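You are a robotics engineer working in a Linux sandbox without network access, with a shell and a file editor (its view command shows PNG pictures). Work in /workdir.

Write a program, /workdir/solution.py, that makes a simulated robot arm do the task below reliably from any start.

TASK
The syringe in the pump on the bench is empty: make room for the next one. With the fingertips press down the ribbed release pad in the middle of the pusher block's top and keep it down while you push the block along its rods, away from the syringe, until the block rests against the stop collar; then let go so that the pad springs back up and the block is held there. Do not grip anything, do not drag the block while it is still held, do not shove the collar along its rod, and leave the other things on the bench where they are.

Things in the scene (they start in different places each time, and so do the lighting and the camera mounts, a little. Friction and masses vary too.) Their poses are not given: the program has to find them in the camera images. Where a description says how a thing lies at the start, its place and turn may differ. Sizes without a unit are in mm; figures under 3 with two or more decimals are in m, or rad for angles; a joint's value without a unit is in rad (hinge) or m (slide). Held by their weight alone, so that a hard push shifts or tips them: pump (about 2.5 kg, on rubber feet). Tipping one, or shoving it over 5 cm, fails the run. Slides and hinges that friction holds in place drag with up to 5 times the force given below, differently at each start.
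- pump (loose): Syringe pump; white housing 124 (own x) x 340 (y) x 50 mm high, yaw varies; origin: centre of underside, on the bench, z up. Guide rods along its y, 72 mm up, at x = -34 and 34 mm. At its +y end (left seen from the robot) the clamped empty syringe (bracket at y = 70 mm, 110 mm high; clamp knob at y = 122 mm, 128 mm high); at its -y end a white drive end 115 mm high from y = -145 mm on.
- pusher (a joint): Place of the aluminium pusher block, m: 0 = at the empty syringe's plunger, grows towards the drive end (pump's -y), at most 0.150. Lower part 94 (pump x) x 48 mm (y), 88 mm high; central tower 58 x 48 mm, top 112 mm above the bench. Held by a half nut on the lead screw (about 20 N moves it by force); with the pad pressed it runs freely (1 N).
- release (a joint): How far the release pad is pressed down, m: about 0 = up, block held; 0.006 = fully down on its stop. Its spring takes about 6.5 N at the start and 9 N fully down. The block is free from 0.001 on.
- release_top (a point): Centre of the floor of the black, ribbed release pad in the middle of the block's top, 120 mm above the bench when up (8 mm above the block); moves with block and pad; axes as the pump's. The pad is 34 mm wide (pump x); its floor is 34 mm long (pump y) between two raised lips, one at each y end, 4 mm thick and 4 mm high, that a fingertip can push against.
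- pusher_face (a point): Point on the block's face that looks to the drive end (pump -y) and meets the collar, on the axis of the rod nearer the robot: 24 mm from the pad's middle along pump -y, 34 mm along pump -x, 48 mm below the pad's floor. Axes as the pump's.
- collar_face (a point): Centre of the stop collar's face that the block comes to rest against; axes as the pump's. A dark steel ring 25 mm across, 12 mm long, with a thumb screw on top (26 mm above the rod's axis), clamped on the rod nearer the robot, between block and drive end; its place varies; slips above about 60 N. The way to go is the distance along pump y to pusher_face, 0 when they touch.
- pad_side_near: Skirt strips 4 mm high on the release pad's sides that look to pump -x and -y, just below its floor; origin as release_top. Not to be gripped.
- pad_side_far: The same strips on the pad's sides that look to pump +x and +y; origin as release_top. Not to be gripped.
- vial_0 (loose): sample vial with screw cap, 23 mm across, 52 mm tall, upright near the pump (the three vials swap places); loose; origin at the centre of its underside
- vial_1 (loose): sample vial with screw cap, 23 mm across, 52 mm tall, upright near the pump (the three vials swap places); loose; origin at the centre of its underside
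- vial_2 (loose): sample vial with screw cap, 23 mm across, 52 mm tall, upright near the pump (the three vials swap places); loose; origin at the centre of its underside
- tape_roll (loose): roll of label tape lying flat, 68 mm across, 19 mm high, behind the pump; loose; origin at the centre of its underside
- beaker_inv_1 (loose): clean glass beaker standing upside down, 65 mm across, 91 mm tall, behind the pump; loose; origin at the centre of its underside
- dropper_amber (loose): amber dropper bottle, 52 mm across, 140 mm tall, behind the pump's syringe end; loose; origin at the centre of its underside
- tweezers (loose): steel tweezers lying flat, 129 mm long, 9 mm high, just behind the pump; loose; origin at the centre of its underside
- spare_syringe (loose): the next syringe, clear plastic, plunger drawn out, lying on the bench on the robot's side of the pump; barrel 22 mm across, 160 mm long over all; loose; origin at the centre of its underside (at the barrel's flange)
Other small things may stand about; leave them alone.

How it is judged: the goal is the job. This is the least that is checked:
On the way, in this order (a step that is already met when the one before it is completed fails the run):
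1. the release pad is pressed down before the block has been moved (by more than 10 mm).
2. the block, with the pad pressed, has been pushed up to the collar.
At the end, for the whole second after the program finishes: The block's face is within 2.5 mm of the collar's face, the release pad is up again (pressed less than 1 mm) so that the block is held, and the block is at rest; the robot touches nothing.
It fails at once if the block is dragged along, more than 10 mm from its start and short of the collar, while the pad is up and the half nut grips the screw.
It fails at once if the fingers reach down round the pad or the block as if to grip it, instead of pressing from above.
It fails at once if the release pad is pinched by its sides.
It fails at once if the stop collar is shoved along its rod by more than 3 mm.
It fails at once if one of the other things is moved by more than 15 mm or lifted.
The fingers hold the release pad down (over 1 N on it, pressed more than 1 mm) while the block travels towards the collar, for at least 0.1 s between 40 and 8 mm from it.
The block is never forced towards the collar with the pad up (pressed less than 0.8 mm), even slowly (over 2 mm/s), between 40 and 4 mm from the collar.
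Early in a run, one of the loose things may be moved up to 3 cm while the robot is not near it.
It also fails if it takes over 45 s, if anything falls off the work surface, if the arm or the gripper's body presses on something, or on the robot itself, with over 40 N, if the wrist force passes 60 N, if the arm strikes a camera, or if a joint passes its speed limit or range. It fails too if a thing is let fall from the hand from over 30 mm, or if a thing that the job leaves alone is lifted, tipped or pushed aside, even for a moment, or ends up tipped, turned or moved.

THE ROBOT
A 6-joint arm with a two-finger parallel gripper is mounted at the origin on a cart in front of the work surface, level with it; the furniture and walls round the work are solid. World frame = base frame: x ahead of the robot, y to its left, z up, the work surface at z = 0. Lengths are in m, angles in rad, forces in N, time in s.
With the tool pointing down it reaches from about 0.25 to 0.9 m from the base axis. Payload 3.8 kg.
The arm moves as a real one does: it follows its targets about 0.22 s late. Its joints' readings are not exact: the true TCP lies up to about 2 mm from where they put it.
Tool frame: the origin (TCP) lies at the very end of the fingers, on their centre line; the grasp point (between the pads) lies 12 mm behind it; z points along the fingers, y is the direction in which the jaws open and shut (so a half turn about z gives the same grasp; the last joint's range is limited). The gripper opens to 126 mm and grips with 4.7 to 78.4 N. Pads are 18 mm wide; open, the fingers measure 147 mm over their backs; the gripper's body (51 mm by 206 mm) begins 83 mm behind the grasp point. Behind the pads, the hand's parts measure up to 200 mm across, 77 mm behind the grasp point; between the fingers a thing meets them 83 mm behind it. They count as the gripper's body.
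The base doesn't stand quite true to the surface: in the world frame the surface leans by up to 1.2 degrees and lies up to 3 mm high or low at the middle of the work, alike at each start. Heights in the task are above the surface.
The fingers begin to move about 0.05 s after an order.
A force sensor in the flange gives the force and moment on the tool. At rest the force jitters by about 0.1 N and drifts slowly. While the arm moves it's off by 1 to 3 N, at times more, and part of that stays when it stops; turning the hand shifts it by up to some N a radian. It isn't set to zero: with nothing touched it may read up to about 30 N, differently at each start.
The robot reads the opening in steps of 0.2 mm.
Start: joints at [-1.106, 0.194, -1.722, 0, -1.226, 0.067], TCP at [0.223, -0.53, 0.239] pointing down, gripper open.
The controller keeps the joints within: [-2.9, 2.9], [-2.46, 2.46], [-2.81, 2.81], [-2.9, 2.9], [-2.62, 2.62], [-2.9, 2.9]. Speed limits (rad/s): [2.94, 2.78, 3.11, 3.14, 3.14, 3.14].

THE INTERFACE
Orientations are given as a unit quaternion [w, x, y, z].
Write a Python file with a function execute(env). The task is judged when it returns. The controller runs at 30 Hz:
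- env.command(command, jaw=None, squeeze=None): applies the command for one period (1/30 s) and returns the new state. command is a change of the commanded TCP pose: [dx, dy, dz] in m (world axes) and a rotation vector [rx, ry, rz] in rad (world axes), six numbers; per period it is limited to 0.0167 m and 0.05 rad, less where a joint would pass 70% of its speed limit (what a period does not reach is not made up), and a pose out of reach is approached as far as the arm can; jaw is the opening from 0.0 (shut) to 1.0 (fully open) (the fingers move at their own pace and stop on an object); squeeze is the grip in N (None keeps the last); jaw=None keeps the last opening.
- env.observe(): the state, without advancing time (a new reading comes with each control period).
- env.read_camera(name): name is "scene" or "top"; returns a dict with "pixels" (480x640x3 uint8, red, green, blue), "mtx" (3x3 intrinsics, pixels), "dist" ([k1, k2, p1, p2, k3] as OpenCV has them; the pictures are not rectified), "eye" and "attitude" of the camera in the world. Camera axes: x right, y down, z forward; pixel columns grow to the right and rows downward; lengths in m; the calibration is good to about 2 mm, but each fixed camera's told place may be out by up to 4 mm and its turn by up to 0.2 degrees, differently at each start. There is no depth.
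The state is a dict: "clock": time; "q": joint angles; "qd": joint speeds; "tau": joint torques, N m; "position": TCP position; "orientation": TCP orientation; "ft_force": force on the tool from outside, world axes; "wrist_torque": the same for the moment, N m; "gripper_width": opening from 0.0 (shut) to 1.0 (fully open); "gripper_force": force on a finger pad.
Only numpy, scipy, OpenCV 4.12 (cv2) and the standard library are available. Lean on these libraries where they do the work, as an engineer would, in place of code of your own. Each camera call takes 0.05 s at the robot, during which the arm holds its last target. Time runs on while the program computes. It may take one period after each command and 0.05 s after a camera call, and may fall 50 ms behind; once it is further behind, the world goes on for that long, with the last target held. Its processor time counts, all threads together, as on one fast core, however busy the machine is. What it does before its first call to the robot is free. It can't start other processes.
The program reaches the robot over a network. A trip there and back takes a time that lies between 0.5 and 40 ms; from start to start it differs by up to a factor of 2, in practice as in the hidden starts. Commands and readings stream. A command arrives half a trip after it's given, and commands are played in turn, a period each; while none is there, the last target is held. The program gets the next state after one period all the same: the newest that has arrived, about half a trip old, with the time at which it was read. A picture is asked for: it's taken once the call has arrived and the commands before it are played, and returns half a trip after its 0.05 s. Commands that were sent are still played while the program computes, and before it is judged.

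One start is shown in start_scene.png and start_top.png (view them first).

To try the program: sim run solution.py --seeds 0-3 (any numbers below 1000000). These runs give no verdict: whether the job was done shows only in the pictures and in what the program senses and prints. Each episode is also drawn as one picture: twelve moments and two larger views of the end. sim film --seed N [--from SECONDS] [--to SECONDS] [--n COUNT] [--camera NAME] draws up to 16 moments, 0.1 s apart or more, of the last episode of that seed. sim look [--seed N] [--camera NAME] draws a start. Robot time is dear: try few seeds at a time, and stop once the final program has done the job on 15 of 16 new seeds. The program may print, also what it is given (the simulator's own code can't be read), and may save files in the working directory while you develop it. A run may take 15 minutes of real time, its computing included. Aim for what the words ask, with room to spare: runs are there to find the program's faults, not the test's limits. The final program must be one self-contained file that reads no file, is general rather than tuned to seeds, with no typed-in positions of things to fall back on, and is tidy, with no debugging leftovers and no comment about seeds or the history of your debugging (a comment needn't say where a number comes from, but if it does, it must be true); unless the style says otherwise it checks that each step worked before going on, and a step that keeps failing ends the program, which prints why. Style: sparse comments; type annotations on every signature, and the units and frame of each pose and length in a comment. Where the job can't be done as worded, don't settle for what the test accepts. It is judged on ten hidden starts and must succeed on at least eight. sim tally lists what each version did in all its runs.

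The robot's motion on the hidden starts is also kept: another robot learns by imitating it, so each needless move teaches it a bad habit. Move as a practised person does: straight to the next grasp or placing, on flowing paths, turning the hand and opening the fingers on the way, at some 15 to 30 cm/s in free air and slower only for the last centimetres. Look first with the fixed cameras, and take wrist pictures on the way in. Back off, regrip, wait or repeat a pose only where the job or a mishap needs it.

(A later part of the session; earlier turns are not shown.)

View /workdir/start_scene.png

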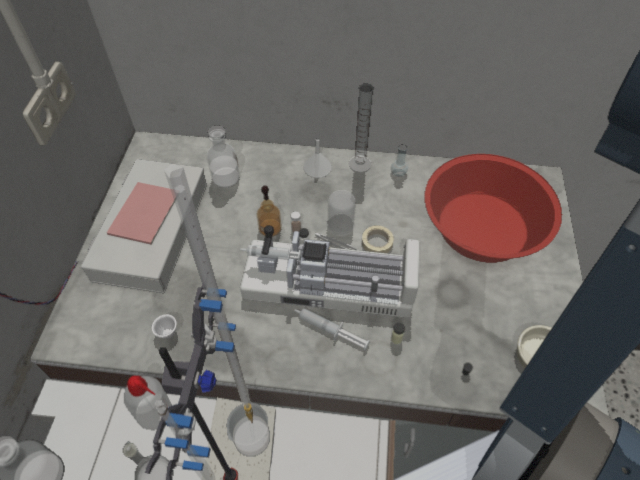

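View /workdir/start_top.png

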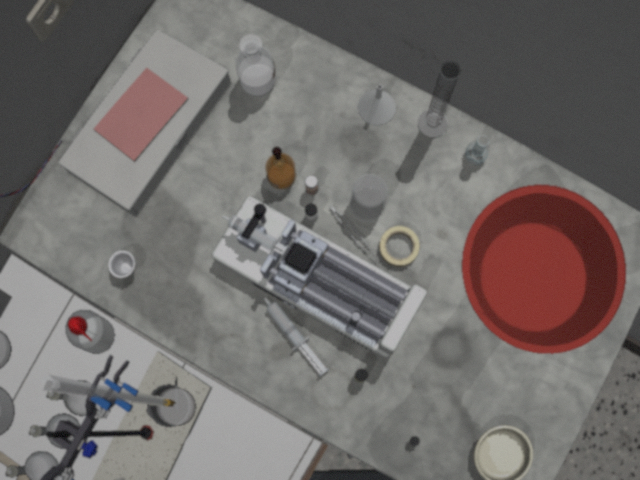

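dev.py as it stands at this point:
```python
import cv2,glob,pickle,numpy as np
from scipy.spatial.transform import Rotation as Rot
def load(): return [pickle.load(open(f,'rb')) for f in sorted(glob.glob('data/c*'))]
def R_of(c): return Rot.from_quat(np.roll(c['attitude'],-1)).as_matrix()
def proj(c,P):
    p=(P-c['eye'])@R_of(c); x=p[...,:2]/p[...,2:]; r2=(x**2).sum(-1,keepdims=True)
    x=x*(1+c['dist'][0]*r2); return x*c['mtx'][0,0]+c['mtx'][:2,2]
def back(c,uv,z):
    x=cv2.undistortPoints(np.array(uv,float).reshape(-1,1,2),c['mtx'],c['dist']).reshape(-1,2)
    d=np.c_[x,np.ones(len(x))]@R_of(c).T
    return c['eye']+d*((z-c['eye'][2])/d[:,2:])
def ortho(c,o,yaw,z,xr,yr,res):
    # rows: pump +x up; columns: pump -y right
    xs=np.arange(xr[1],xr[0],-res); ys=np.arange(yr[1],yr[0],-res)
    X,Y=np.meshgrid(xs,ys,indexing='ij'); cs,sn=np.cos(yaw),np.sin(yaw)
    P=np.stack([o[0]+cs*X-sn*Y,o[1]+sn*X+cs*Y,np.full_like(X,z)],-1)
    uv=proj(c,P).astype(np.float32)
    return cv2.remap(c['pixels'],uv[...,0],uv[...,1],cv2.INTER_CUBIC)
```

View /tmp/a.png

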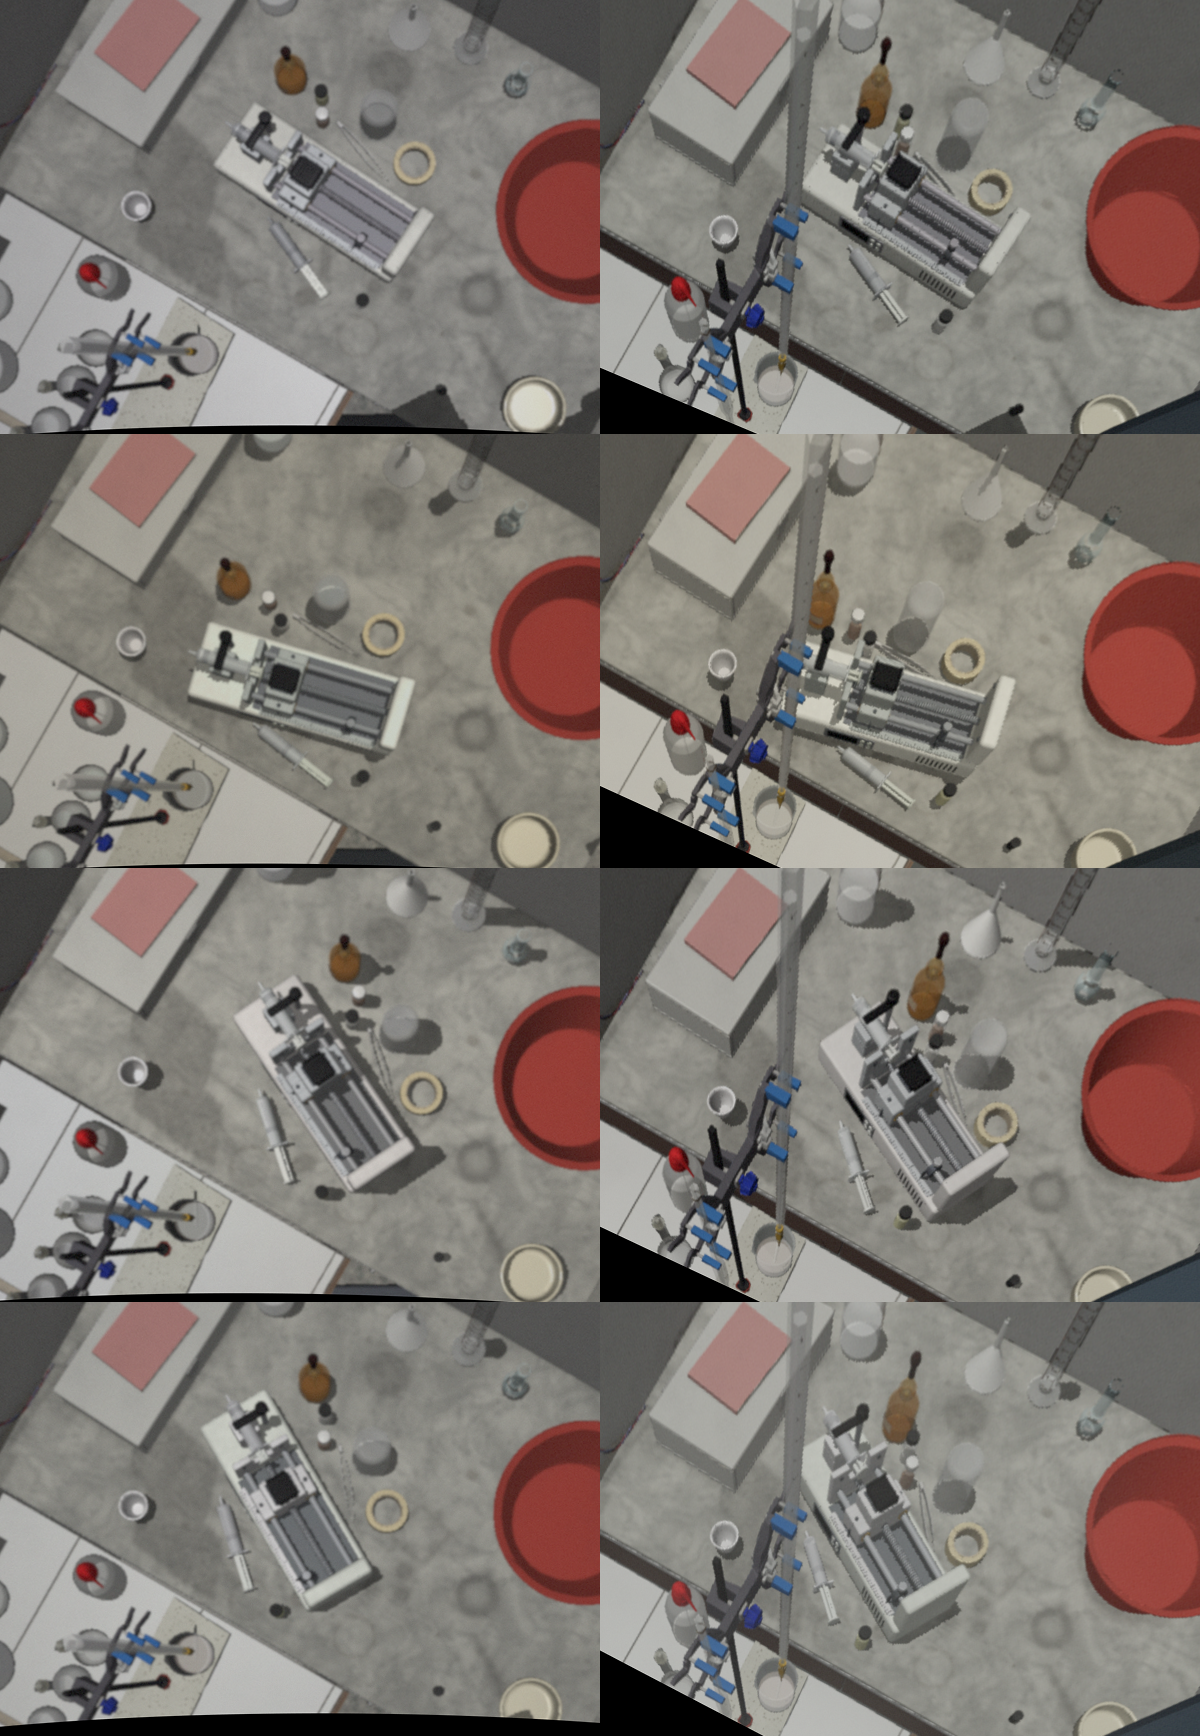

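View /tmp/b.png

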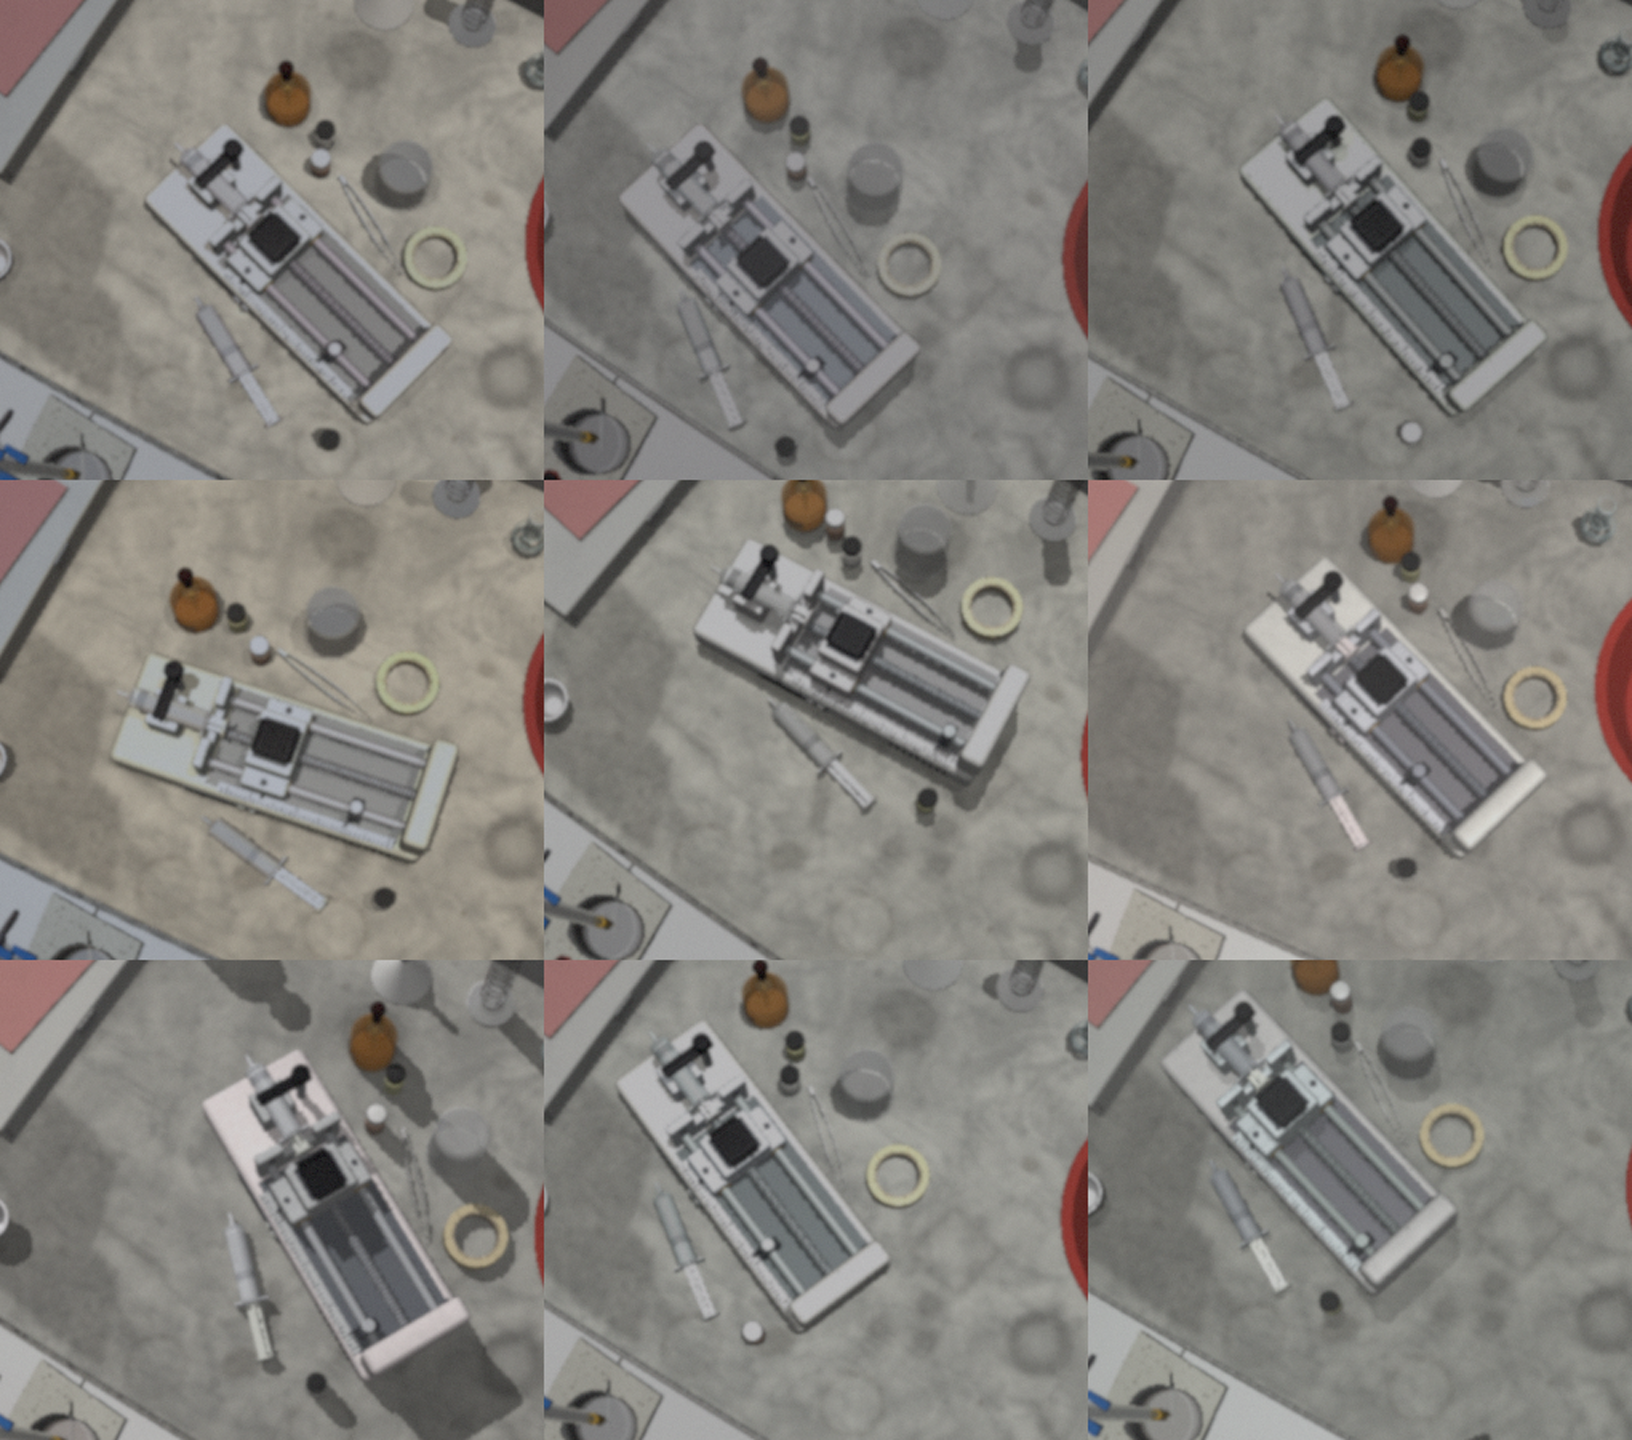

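```bash
cd /workdir; cat > t1.py <<'E'
from dev import *
D=load()
def pad(c):
    res=.0015
    g=ortho(c,(0,0),0,.12,(.25,.9),(-.3,.5),res).max(2).astype(np.float32)
    l=np.log(g+5)
    a=cv2.blur(l,(19,19)); b=cv2.blur(l,(39,39))
    s=(b*39*39-a*19*19)/(39*39-361)-a
    i,j=np.unravel_index(s.argmax(),s.shape)
    w=g[i-22:i+23,j-22:j+23]; lo=np.median(w[17:28,17:28]); hi=np.percentile(w,80)
    n,lab=cv2.connectedComponents(cv2.morphologyEx((w<lo+.3*(hi-lo)).astype(np.uint8),cv2.MORPH_OPEN,np.ones((5,5))))
    ii,jj=np.nonzero(lab==lab[22,22])
    return np.array([.9-(i-22+ii.mean())*res,.5-(j-22+jj.mean())*res]),len(ii)*res*res*1e6,s.max()
def yaw(c,p):
    def sc(y):
        g=ortho(c,p,y,.072,(-.07,.07),(-.13,-.035),.001).mean(2).mean(1)
        return (np.diff(g)**2).sum()
    ys=np.radians(np.arange(-180,180,1.)); y=ys[np.argmax([sc(y) for y in ys])]
    ys=y+np.radians(np.arange(-2,2,.1)); return ys[np.argmax([sc(y) for y in ys])]
r=[]
for d in D:
    row=[]
    for n in ('top','scene'):
        p,A,s=pad(d[n]); y=yaw(d[n],p); print(n,p.round(4),round(A),s,np.degrees(y).round(2))
        im=ortho(d[n],p,y,.12,(-.08,.11),(-.23,.16),.0005).copy()
        cv2.rectangle(im,(320-42,220-34),(320+42,220+34),(255,0,0),1)
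        row.append(im)
    r.append(np.hstack(row))
cv2.imwrite('/tmp/a.png',np.vstack(r)[:,:,::-1])
E
python3 t1.py
```

View /tmp/a.png

```text
top [ 0.2582 -0.0524] 700 0.689888 -2.7
scene [0.5038 0.2189] 623 0.859108 -33.0
top [0.4838 0.1744] 1496 0.8380029 -16.6
numpy/_core/fromnumeric.py:3860: RuntimeWarning: Mean of empty slice.
  return _methods._mean(a, axis=axis, dtype=dtype,
numpy/_core/_methods.py:144: RuntimeWarning: invalid value encountered in divide
  ret = ret.dtype.type(ret / rcount)
Traceback (most recent call last):
  File "/workdir/t1.py", line 24, in <module>
    p,A,s=pad(d[n]); y=yaw(d[n],p); print(n,p.round(4),round(A),s,np.degrees(y).round(2))
          ~~~^^^^^^
  File "/workdir/t1.py", line 10, in pad
    w=g[i-22:i+23,j-22:j+23]; lo=np.median(w[17:28,17:28]); hi=np.percentile(w,80)
                                                               ~~~~~~~~~~~~~^^^^^^
IndexError: index -1 is out of bounds for axis 0 with size 0
```

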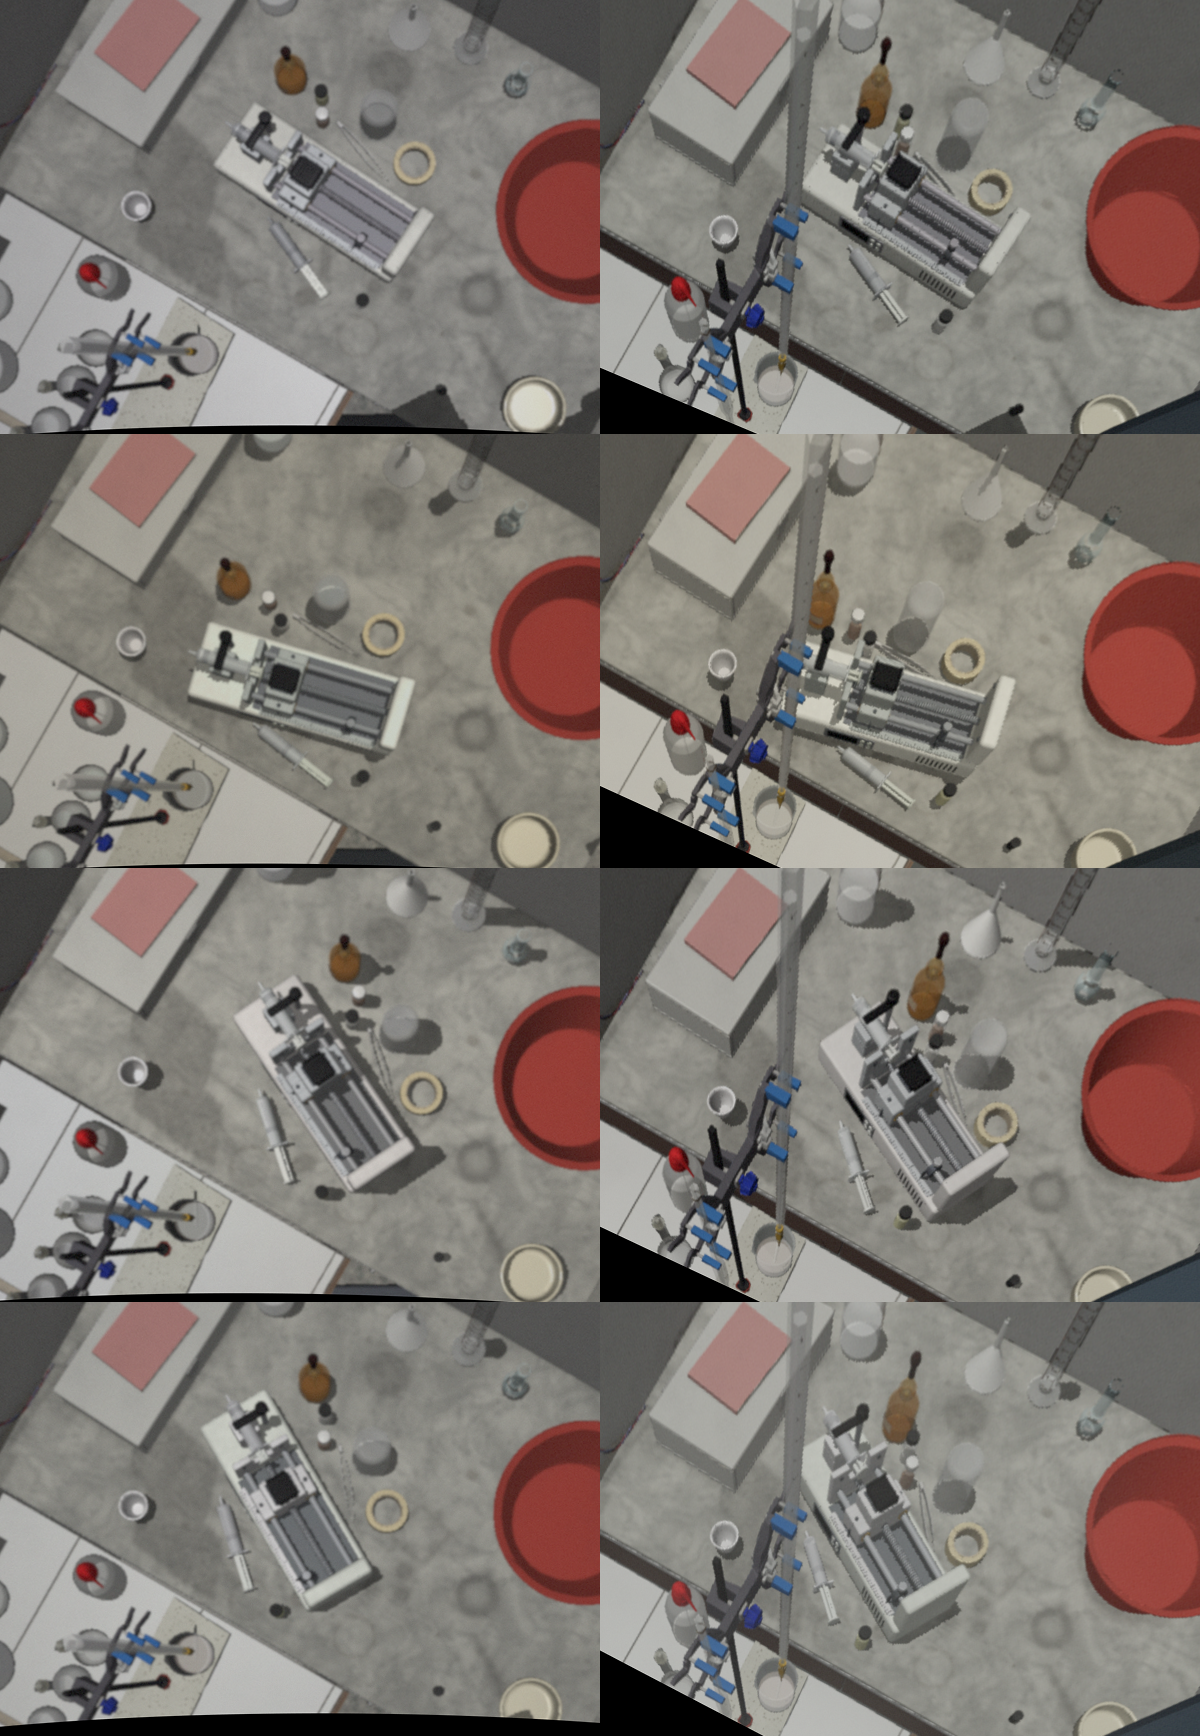

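```bash
cd /workdir; cat > t1.py <<'E'
from dev import *
D=load()
def score(c):
    res=.002
    g=ortho(c,(0,0),0,.12,(.25,.9),(-.3,.5),res).max(2)
    k=lambda n: cv2.getStructuringElement(cv2.MORPH_ELLIPSE,(n,n))
    a=cv2.dilate(g,k(13)).astype(float); b=cv2.morphologyEx(g,cv2.MORPH_CLOSE,k(27)).astype(float)
    return np.log((b+10)/(a+10))
def pad(c,p):
    res=.0005
    w=ortho(c,p,0,.12,(-.04,.04),(-.04,.04),res).max(2); lo=np.median(w[60:100,60:100]); hi=np.percentile(w,80)
    n,lab=cv2.connectedComponents(cv2.morphologyEx((w<lo+.35*(hi-lo)).astype(np.uint8),cv2.MORPH_OPEN,cv2.getStructuringElement(cv2.MORPH_ELLIPSE,(25,25))))
    ii,jj=np.nonzero(lab==lab[80,80])
    return p+np.array([.04-(ii.mean())*res,.04-(jj.mean())*res]),len(ii)*res*res*1e6
def yaw(c,p):
    def sc(y):
        g=ortho(c,p,y,.072,(-.07,.07),(-.13,-.035),.001).mean(2).mean(1)
        return (np.diff(g)**2).sum()
    ys=np.radians(np.arange(-180,180,1.)); y=ys[np.argmax([sc(y) for y in ys])]
    ys=y+np.radians(np.arange(-2,2,.1)); return ys[np.argmax([sc(y) for y in ys])]
r=[]
for d in D:
    row=[]
    s=np.minimum(score(d['top']),score(d['scene'])); i,j=np.unravel_index(s.argmax(),s.shape); p0=np.array([.9-i*.002,.5-j*.002])
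    m=s.max(); s[max(i-15,0):i+15,max(j-15,0):j+15]=0; print(m,s.max())
    for n in ('top','scene'):
        p,A=pad(d[n],p0); y=yaw(d[n],p); print(n,p.round(4),round(A),np.degrees(y).round(2))
        im=ortho(d[n],p,y,.12,(-.08,.11),(-.23,.16),.0005).copy()
        cv2.rectangle(im,(320-42,220-34),(320+42,220+34),(255,0,0),1)
        row.append(im)
    r.append(np.hstack(row))
cv2.imwrite('/tmp/a.png',np.vstack(r)[:,:,::-1])
E
python3 t1.py
```

View /tmp/a.png

```text
1.050603069481749 0.6999731456303452
top [0.5918 0.1424] 1663 -33.5
scene [0.5913 0.146 ] 1633 -33.2
1.2205021062771466 0.5537276453102001
top [0.4837 0.1745] 1546 -16.6
scene [0.4848 0.1722] 1574 -16.7
1.138732282457535 0.4471378045087324
top [0.5468 0.1197] 2637 -55.8
scene [0.5414 0.1294] 1636 -56.4
1.023388867430522 0.39903421777787396
top [0.5715 0.1778] 1594 -59.5
scene [0.5629 0.1788] 1710 -60.0
```

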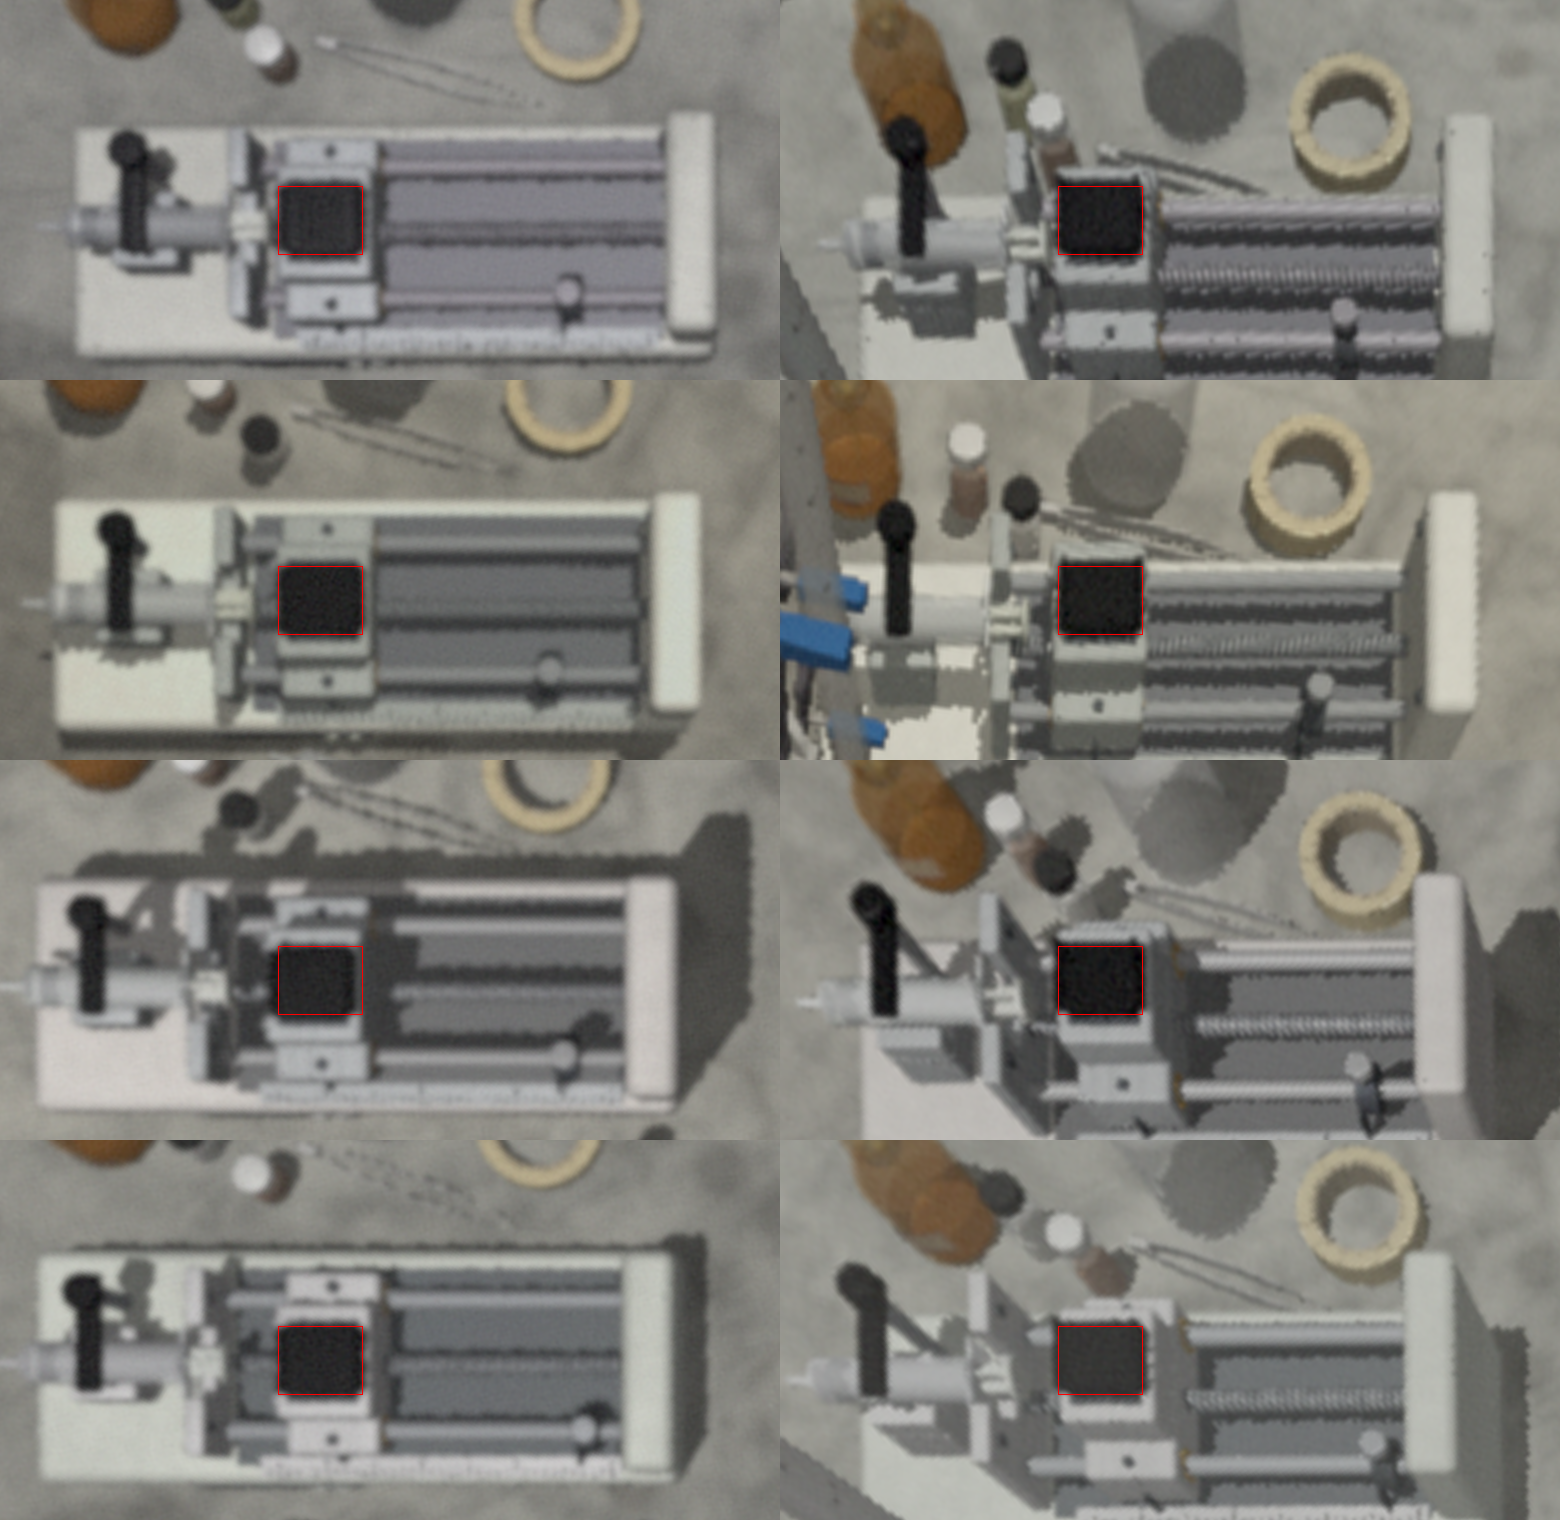

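```bash
cd /workdir; mkdir -p looks; for s in $(seq 20 43); do for c in top scene; do p=$(sim look --seed $s --camera $c | awk '{print $2}'); mv $p looks/${c}_$s.png; done; done
cat > vis.py <<'E'
from __future__ import annotations

from dataclasses import dataclass
from typing import Any

import cv2
import numpy as np
from scipy.ndimage import gaussian_filter1d
from scipy.spatial.transform import Rotation

# Pump geometry: m, pump axes, heights above the bench.
PAD_Z = 0.120
PAD_OUTLINE_Z = 0.118
PAD_HALF = (0.018, 0.021)
ROD_X, ROD_Z = -0.034, 0.072
SCREW_Z = 0.100
DRIVE_Z, DRIVE_LENGTH = 0.115, 0.025
PAD_TO_SCREW = 0.030  # along y, when the block rests against the collar
MM = 0.001


@dataclass
class Pump:
    pad: np.ndarray  # m, world xy of the release pad's centre
    yaw: float  # rad, heading of pump x in the world
    way: float  # m, along pump -y from the block's face to the collar's


def axes(yaw: float) -> np.ndarray:
    """Columns: pump x and y in world xy, for a yaw in rad."""
    return np.array([[np.cos(yaw), -np.sin(yaw)], [np.sin(yaw), np.cos(yaw)]])


class View:
    """One camera picture, resampled on level planes."""

    def __init__(self, shot: dict[str, Any]) -> None:
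        self.grey = shot["pixels"].max(axis=2).astype(np.float32)
        self.mtx = np.asarray(shot["mtx"], float)  # pixels
        self.dist = np.asarray(shot["dist"], float)
        self.eye = np.asarray(shot["eye"], float)  # m, world
        self.rot = Rotation.from_quat(shot["attitude"], scalar_first=True).as_matrix()  # camera to world

    def plane(self, origin: np.ndarray, yaw: float, z: float, xs: np.ndarray, ys: np.ndarray) -> np.ndarray:
        """Log brightness [x, y] on an even grid (m) at world height z (m), about origin (m, world xy), turned by yaw (rad)."""
        turn = axes(yaw)
        grid = np.zeros((3, 3))  # (column, row, 1) to the ray from the eye, world axes
        grid[:2, 0] = turn[:, 1] * (ys[1] - ys[0])
        grid[:2, 1] = turn[:, 0] * (xs[1] - xs[0])
        grid[:, 2] = np.append(origin + turn @ (xs[0], ys[0]), z) - self.eye
        u, v = cv2.initUndistortRectifyMap(
            self.mtx, self.dist, np.linalg.inv(self.rot.T @ grid), np.eye(3), (len(ys), len(xs)), cv2.CV_32FC1)
        return np.log(10 + cv2.remap(self.grey, u, v, cv2.INTER_LINEAR, borderMode=cv2.BORDER_REPLICATE))


def span(low: float, high: float, step: float = MM) -> np.ndarray:
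    """Even samples from low to high (m or rad), both included."""
    return np.arange(low, high + step / 2, step)


def dark_patches(view: View, centre: np.ndarray, reach: float, count: int) -> list[np.ndarray]:
    """World xy (m) of the darkest pad-sized patches within reach (m) of centre (m, world xy)."""
    s = span(-reach, reach, 3 * MM)
    image = view.plane(centre, 0.0, PAD_Z, s, s)
    inner, outer = (cv2.getStructuringElement(cv2.MORPH_ELLIPSE, (n, n)) for n in (9, 19))
    score = cv2.blur(cv2.morphologyEx(image, cv2.MORPH_CLOSE, outer) - cv2.dilate(image, inner), (3, 3))
    found = []
    for _ in range(count):
        _, best, _, (j, i) = cv2.minMaxLoc(score)
        if best < 0.3:
            break
        found.append(centre + (s[i], s[j]))
        cv2.circle(score, (j, i), 12, 0, -1)
    return found


def rod_yaw(view: View, pad: np.ndarray, yaws: np.ndarray) -> float:
    """The yaw (rad, world) at which the rods beyond the pad (m, world xy) line up best."""
    xs, ys = span(-0.07, 0.07, 1.5 * MM), span(-0.135, -0.035, 4 * MM)
    sharpness = [np.square(np.diff(np.exp(view.plane(pad, yaw, ROD_Z, xs, ys)).mean(axis=1))).sum() for yaw in yaws]
    return float(yaws[np.argmax(sharpness)])


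def pad_centre(view: View, guess: np.ndarray, yaw: float) -> np.ndarray | None:
    """Centre (m, world xy) of the pad's outline near guess (m, world xy); None if the outline is not the pad's."""
    s = span(-0.034, 0.034, MM / 2)
    image = view.plane(guess, yaw, PAD_OUTLINE_Z, s, s)
    core = np.abs(s) < 0.010
    offset = []
    for profile, half in zip((image[:, core].mean(axis=1), image[core].mean(axis=0)), PAD_HALF):
        lit = profile > np.median(profile[core]) + 0.35
        below, above = s[lit & (s < 0)], s[lit & (s > 0)]
        if not (below.size and above.size) or abs(above[0] - below[-1] - 2 * half) > 0.005:
            return None
        offset.append((above[0] + below[-1]) / 2)
    return guess + axes(yaw) @ offset


def drive_end(view: View, pad: np.ndarray, yaw: float) -> tuple[float, float]:
    """Pump y (m, from the pad) at which the white drive end begins, and its contrast."""
    ys = span(-0.225, -0.02)
    profile = np.median(view.plane(pad, yaw, DRIVE_Z, span(-0.05, 0.05, 2 * MM), ys), axis=0)
    n = round(DRIVE_LENGTH / MM)
    bar = np.r_[np.full(6, -1 / 12), np.full(n, 1 / n), np.full(6, -1 / 12)]
    score = np.correlate(profile, bar, "same")
    score[:n], score[-n:] = 0, 0
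    return float(ys[score.argmax()] + DRIVE_LENGTH / 2), float(score.max())


def collar_score(view: View, pad: np.ndarray, yaw: float, ys: np.ndarray) -> np.ndarray:
    xs = ROD_X + span(-0.012, 0.012)
    im = view.plane(pad, yaw, SCREW_Z, xs, ys)
    return im
E
cat > t2.py <<'E'
import vis,time,dev,glob,cv2,numpy as np
from vis import *
D=dev.load()
S=[(f'c{k}',n,d[n]) for k,d in enumerate(D[:4]) for n in ('top','scene')]
for s in range(20,44):
    for n in ('top','scene'):
        c=dict(D[0][n]); c['pixels']=cv2.imread(f'looks/{n}_{s}.png')[:,:,::-1]; S.append((s,n,c))
if __name__=='__main__':
  r=[]
  for k,n,c in S:
    t=time.process_time(); v=View(c); ok=False
    for i,g in enumerate(dark_patches(v,np.array([.55,0]),.45,5)):
        y=rod_yaw(v,g,span(-np.pi,np.pi,.035)); y=rod_yaw(v,g,y+span(-.03,.03,.003))
        p=pad_centre(v,g,y)
        if p is None: continue
        e=drive_end(v,p,y)
        print(k,n,i,p.round(4),round(np.degrees(y),1),np.round(e,3),round(time.process_time()-t,3)); ok=True
        im=np.exp(v.plane(p,y,.1,span(-.06,.02,.0005),span(-.2,.03,.0005)))-10
        r.append(im); break
    if not ok: print(k,n,'FAIL'); r.append(np.zeros_like(r[0]))
  cv2.imwrite('/tmp/a.png',np.vstack([np.hstack(r[i:i+4]) for i in range(0,len(r),4)])*1.2)
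E
python3 t2.py
```

View /tmp/a.png

```text
c0 top 0 [0.5922 0.1424] -33.3 [-0.173  0.328] 0.05
c0 scene 0 [0.5925 0.1456] -33.4 [-0.172  0.287] 0.047
c1 top 0 [0.484  0.1744] -16.9 [-0.164  0.497] 0.047
c1 scene 0 [0.4857 0.1715] -16.7 [-0.163  0.413] 0.045
c2 top 0 [0.5499 0.1236] -56.0 [-0.157  0.593] 0.046
c2 scene 0 [0.5429 0.1292] -56.4 [-0.157  0.521] 0.046
c3 top 0 [0.572  0.1778] -59.5 [-0.151  0.542] 0.051
c3 scene FAIL
20 top 0 [0.5776 0.1709] -35.8 [-0.164  0.212] 0.05
20 scene 0 [0.5687 0.1582] -35.3 [-0.187  0.116] 0.044
21 top 0 [0.5599 0.2078] -57.5 [-0.155  0.504] 0.045
21 scene 0 [0.5812 0.185 ] -56.4 [-0.156  0.575] 0.044
22 top 0 [0.5862 0.1223] -32.6 [-0.159  0.454] 0.044
22 scene 0 [0.5984 0.1276] -28.9 [-0.158  0.23 ] 0.044
23 top 0 [0.6648 0.148 ] -51.8 [-0.155  0.537] 0.046
23 scene FAIL
24 top 0 [0.6129 0.0972] -37.8 [-0.161  0.4  ] 0.044
24 scene 0 [0.5808 0.1291] -33.1 [-0.155  0.259] 0.05
25 top 0 [0.6092 0.0908] -38.8 [-0.172  0.403] 0.048
25 scene 0 [0.5836 0.0694] -43.5 [-0.172  0.413] 0.049
26 top 0 [0.5055 0.1458] -30.7 [-0.151  0.289] 0.049
26 scene 0 [0.5125 0.1474] -22.7 [-0.149  0.416] 0.049
27 top 0 [0.5685 0.1269] -44.3 [-0.145  0.489] 0.049
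27 scene 0 [0.5655 0.1138] -42.9 [-0.146  0.405] 0.049
28 top 0 [0.6494 0.2046] -54.8 [-0.176  0.527] 0.049
28 scene 0 [0.6422 0.1924] -54.4 [-0.167  0.451] 0.05
29 top 0 [0.5996 0.1242] -49.7 [-0.17   0.436] 0.05
29 scene 0 [0.5989 0.1532] -43.1 [-0.166  0.45 ] 0.046
30 top 0 [0.5764 0.1325] -34.6 [-0.152  0.47 ] 0.048
30 scene 0 [0.5693 0.1552] -31.1 [-0.147  0.371] 0.051
31 top 0 [0.5079 0.1674] -34.9 [-0.154  0.369] 0.05
31 scene 0 [0.5179 0.1602] -39.6 [-0.155  0.347] 0.051
32 top 0 [0.6287 0.09  ] -42.8 [-0.155  0.392] 0.05
32 scene 0 [0.6219 0.1041] -42.3 [-0.154  0.449] 0.05
33 top 0 [0.5753 0.1464] -54.5 [-0.158  0.489] 0.051
33 scene 0 [0.5941 0.1684] -44.8 [-0.155  0.416] 0.05
34 top 0 [0.63   0.1398] -29.4 [-0.162  0.366] 0.051
34 scene 0 [0.6061 0.1371] -30.3 [-0.16   0.287] 0.05
35 top FAIL
35 scene 0 [0.4985 0.159 ] -11.4 [-0.172  0.395] 0.045
36 top 0 [0.517  0.0946] -44.8 [-0.155  0.385] 0.045
36 scene 0 [0.5459 0.1268] -38.3 [-0.155  0.303] 0.045
37 top 0 [0.5445 0.2059] -27.8 [-0.165  0.444] 0.051
37 scene 0 [0.5599 0.2101] -29.9 [-0.162  0.283] 0.052
38 top 0 [0.5523 0.1577] -37.3 [-0.149  0.44 ] 0.051
38 scene 0 [0.5637 0.1697] -26.4 [-0.144  0.271] 0.052
39 top 0 [0.6317 0.049 ] -50.8 [-0.158  0.375] 0.042
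39 scene 0 [0.6479 0.0632] -43.1 [-0.159  0.398] 0.043
40 top 0 [0.58   0.0857] -65.9 [-0.157  0.512] 0.054
40 scene 0 [0.5982 0.1051] -54.2 [-0.158  0.522] 0.055
41 top 0 [0.5101 0.202 ] -23.2 [-0.15   0.517] 0.055
41 scene 0 [0.5369 0.2101] -21.1 [-0.148  0.318] 0.056
42 top FAIL
42 scene 0 [0.6327 0.2076] -24.4 [-0.172  0.272] 0.054
43 top 0 [0.484  0.0573] -21.2 [-0.157  0.469] 0.051
43 scene 0 [0.4743 0.0475] -21.2 [-0.159  0.375] 0.051
[ WARN:0@1.764] global loadsave.cpp:1063 imwrite_ Unsupported depth image for selected encoder is fallbacked to CV_8U.
```

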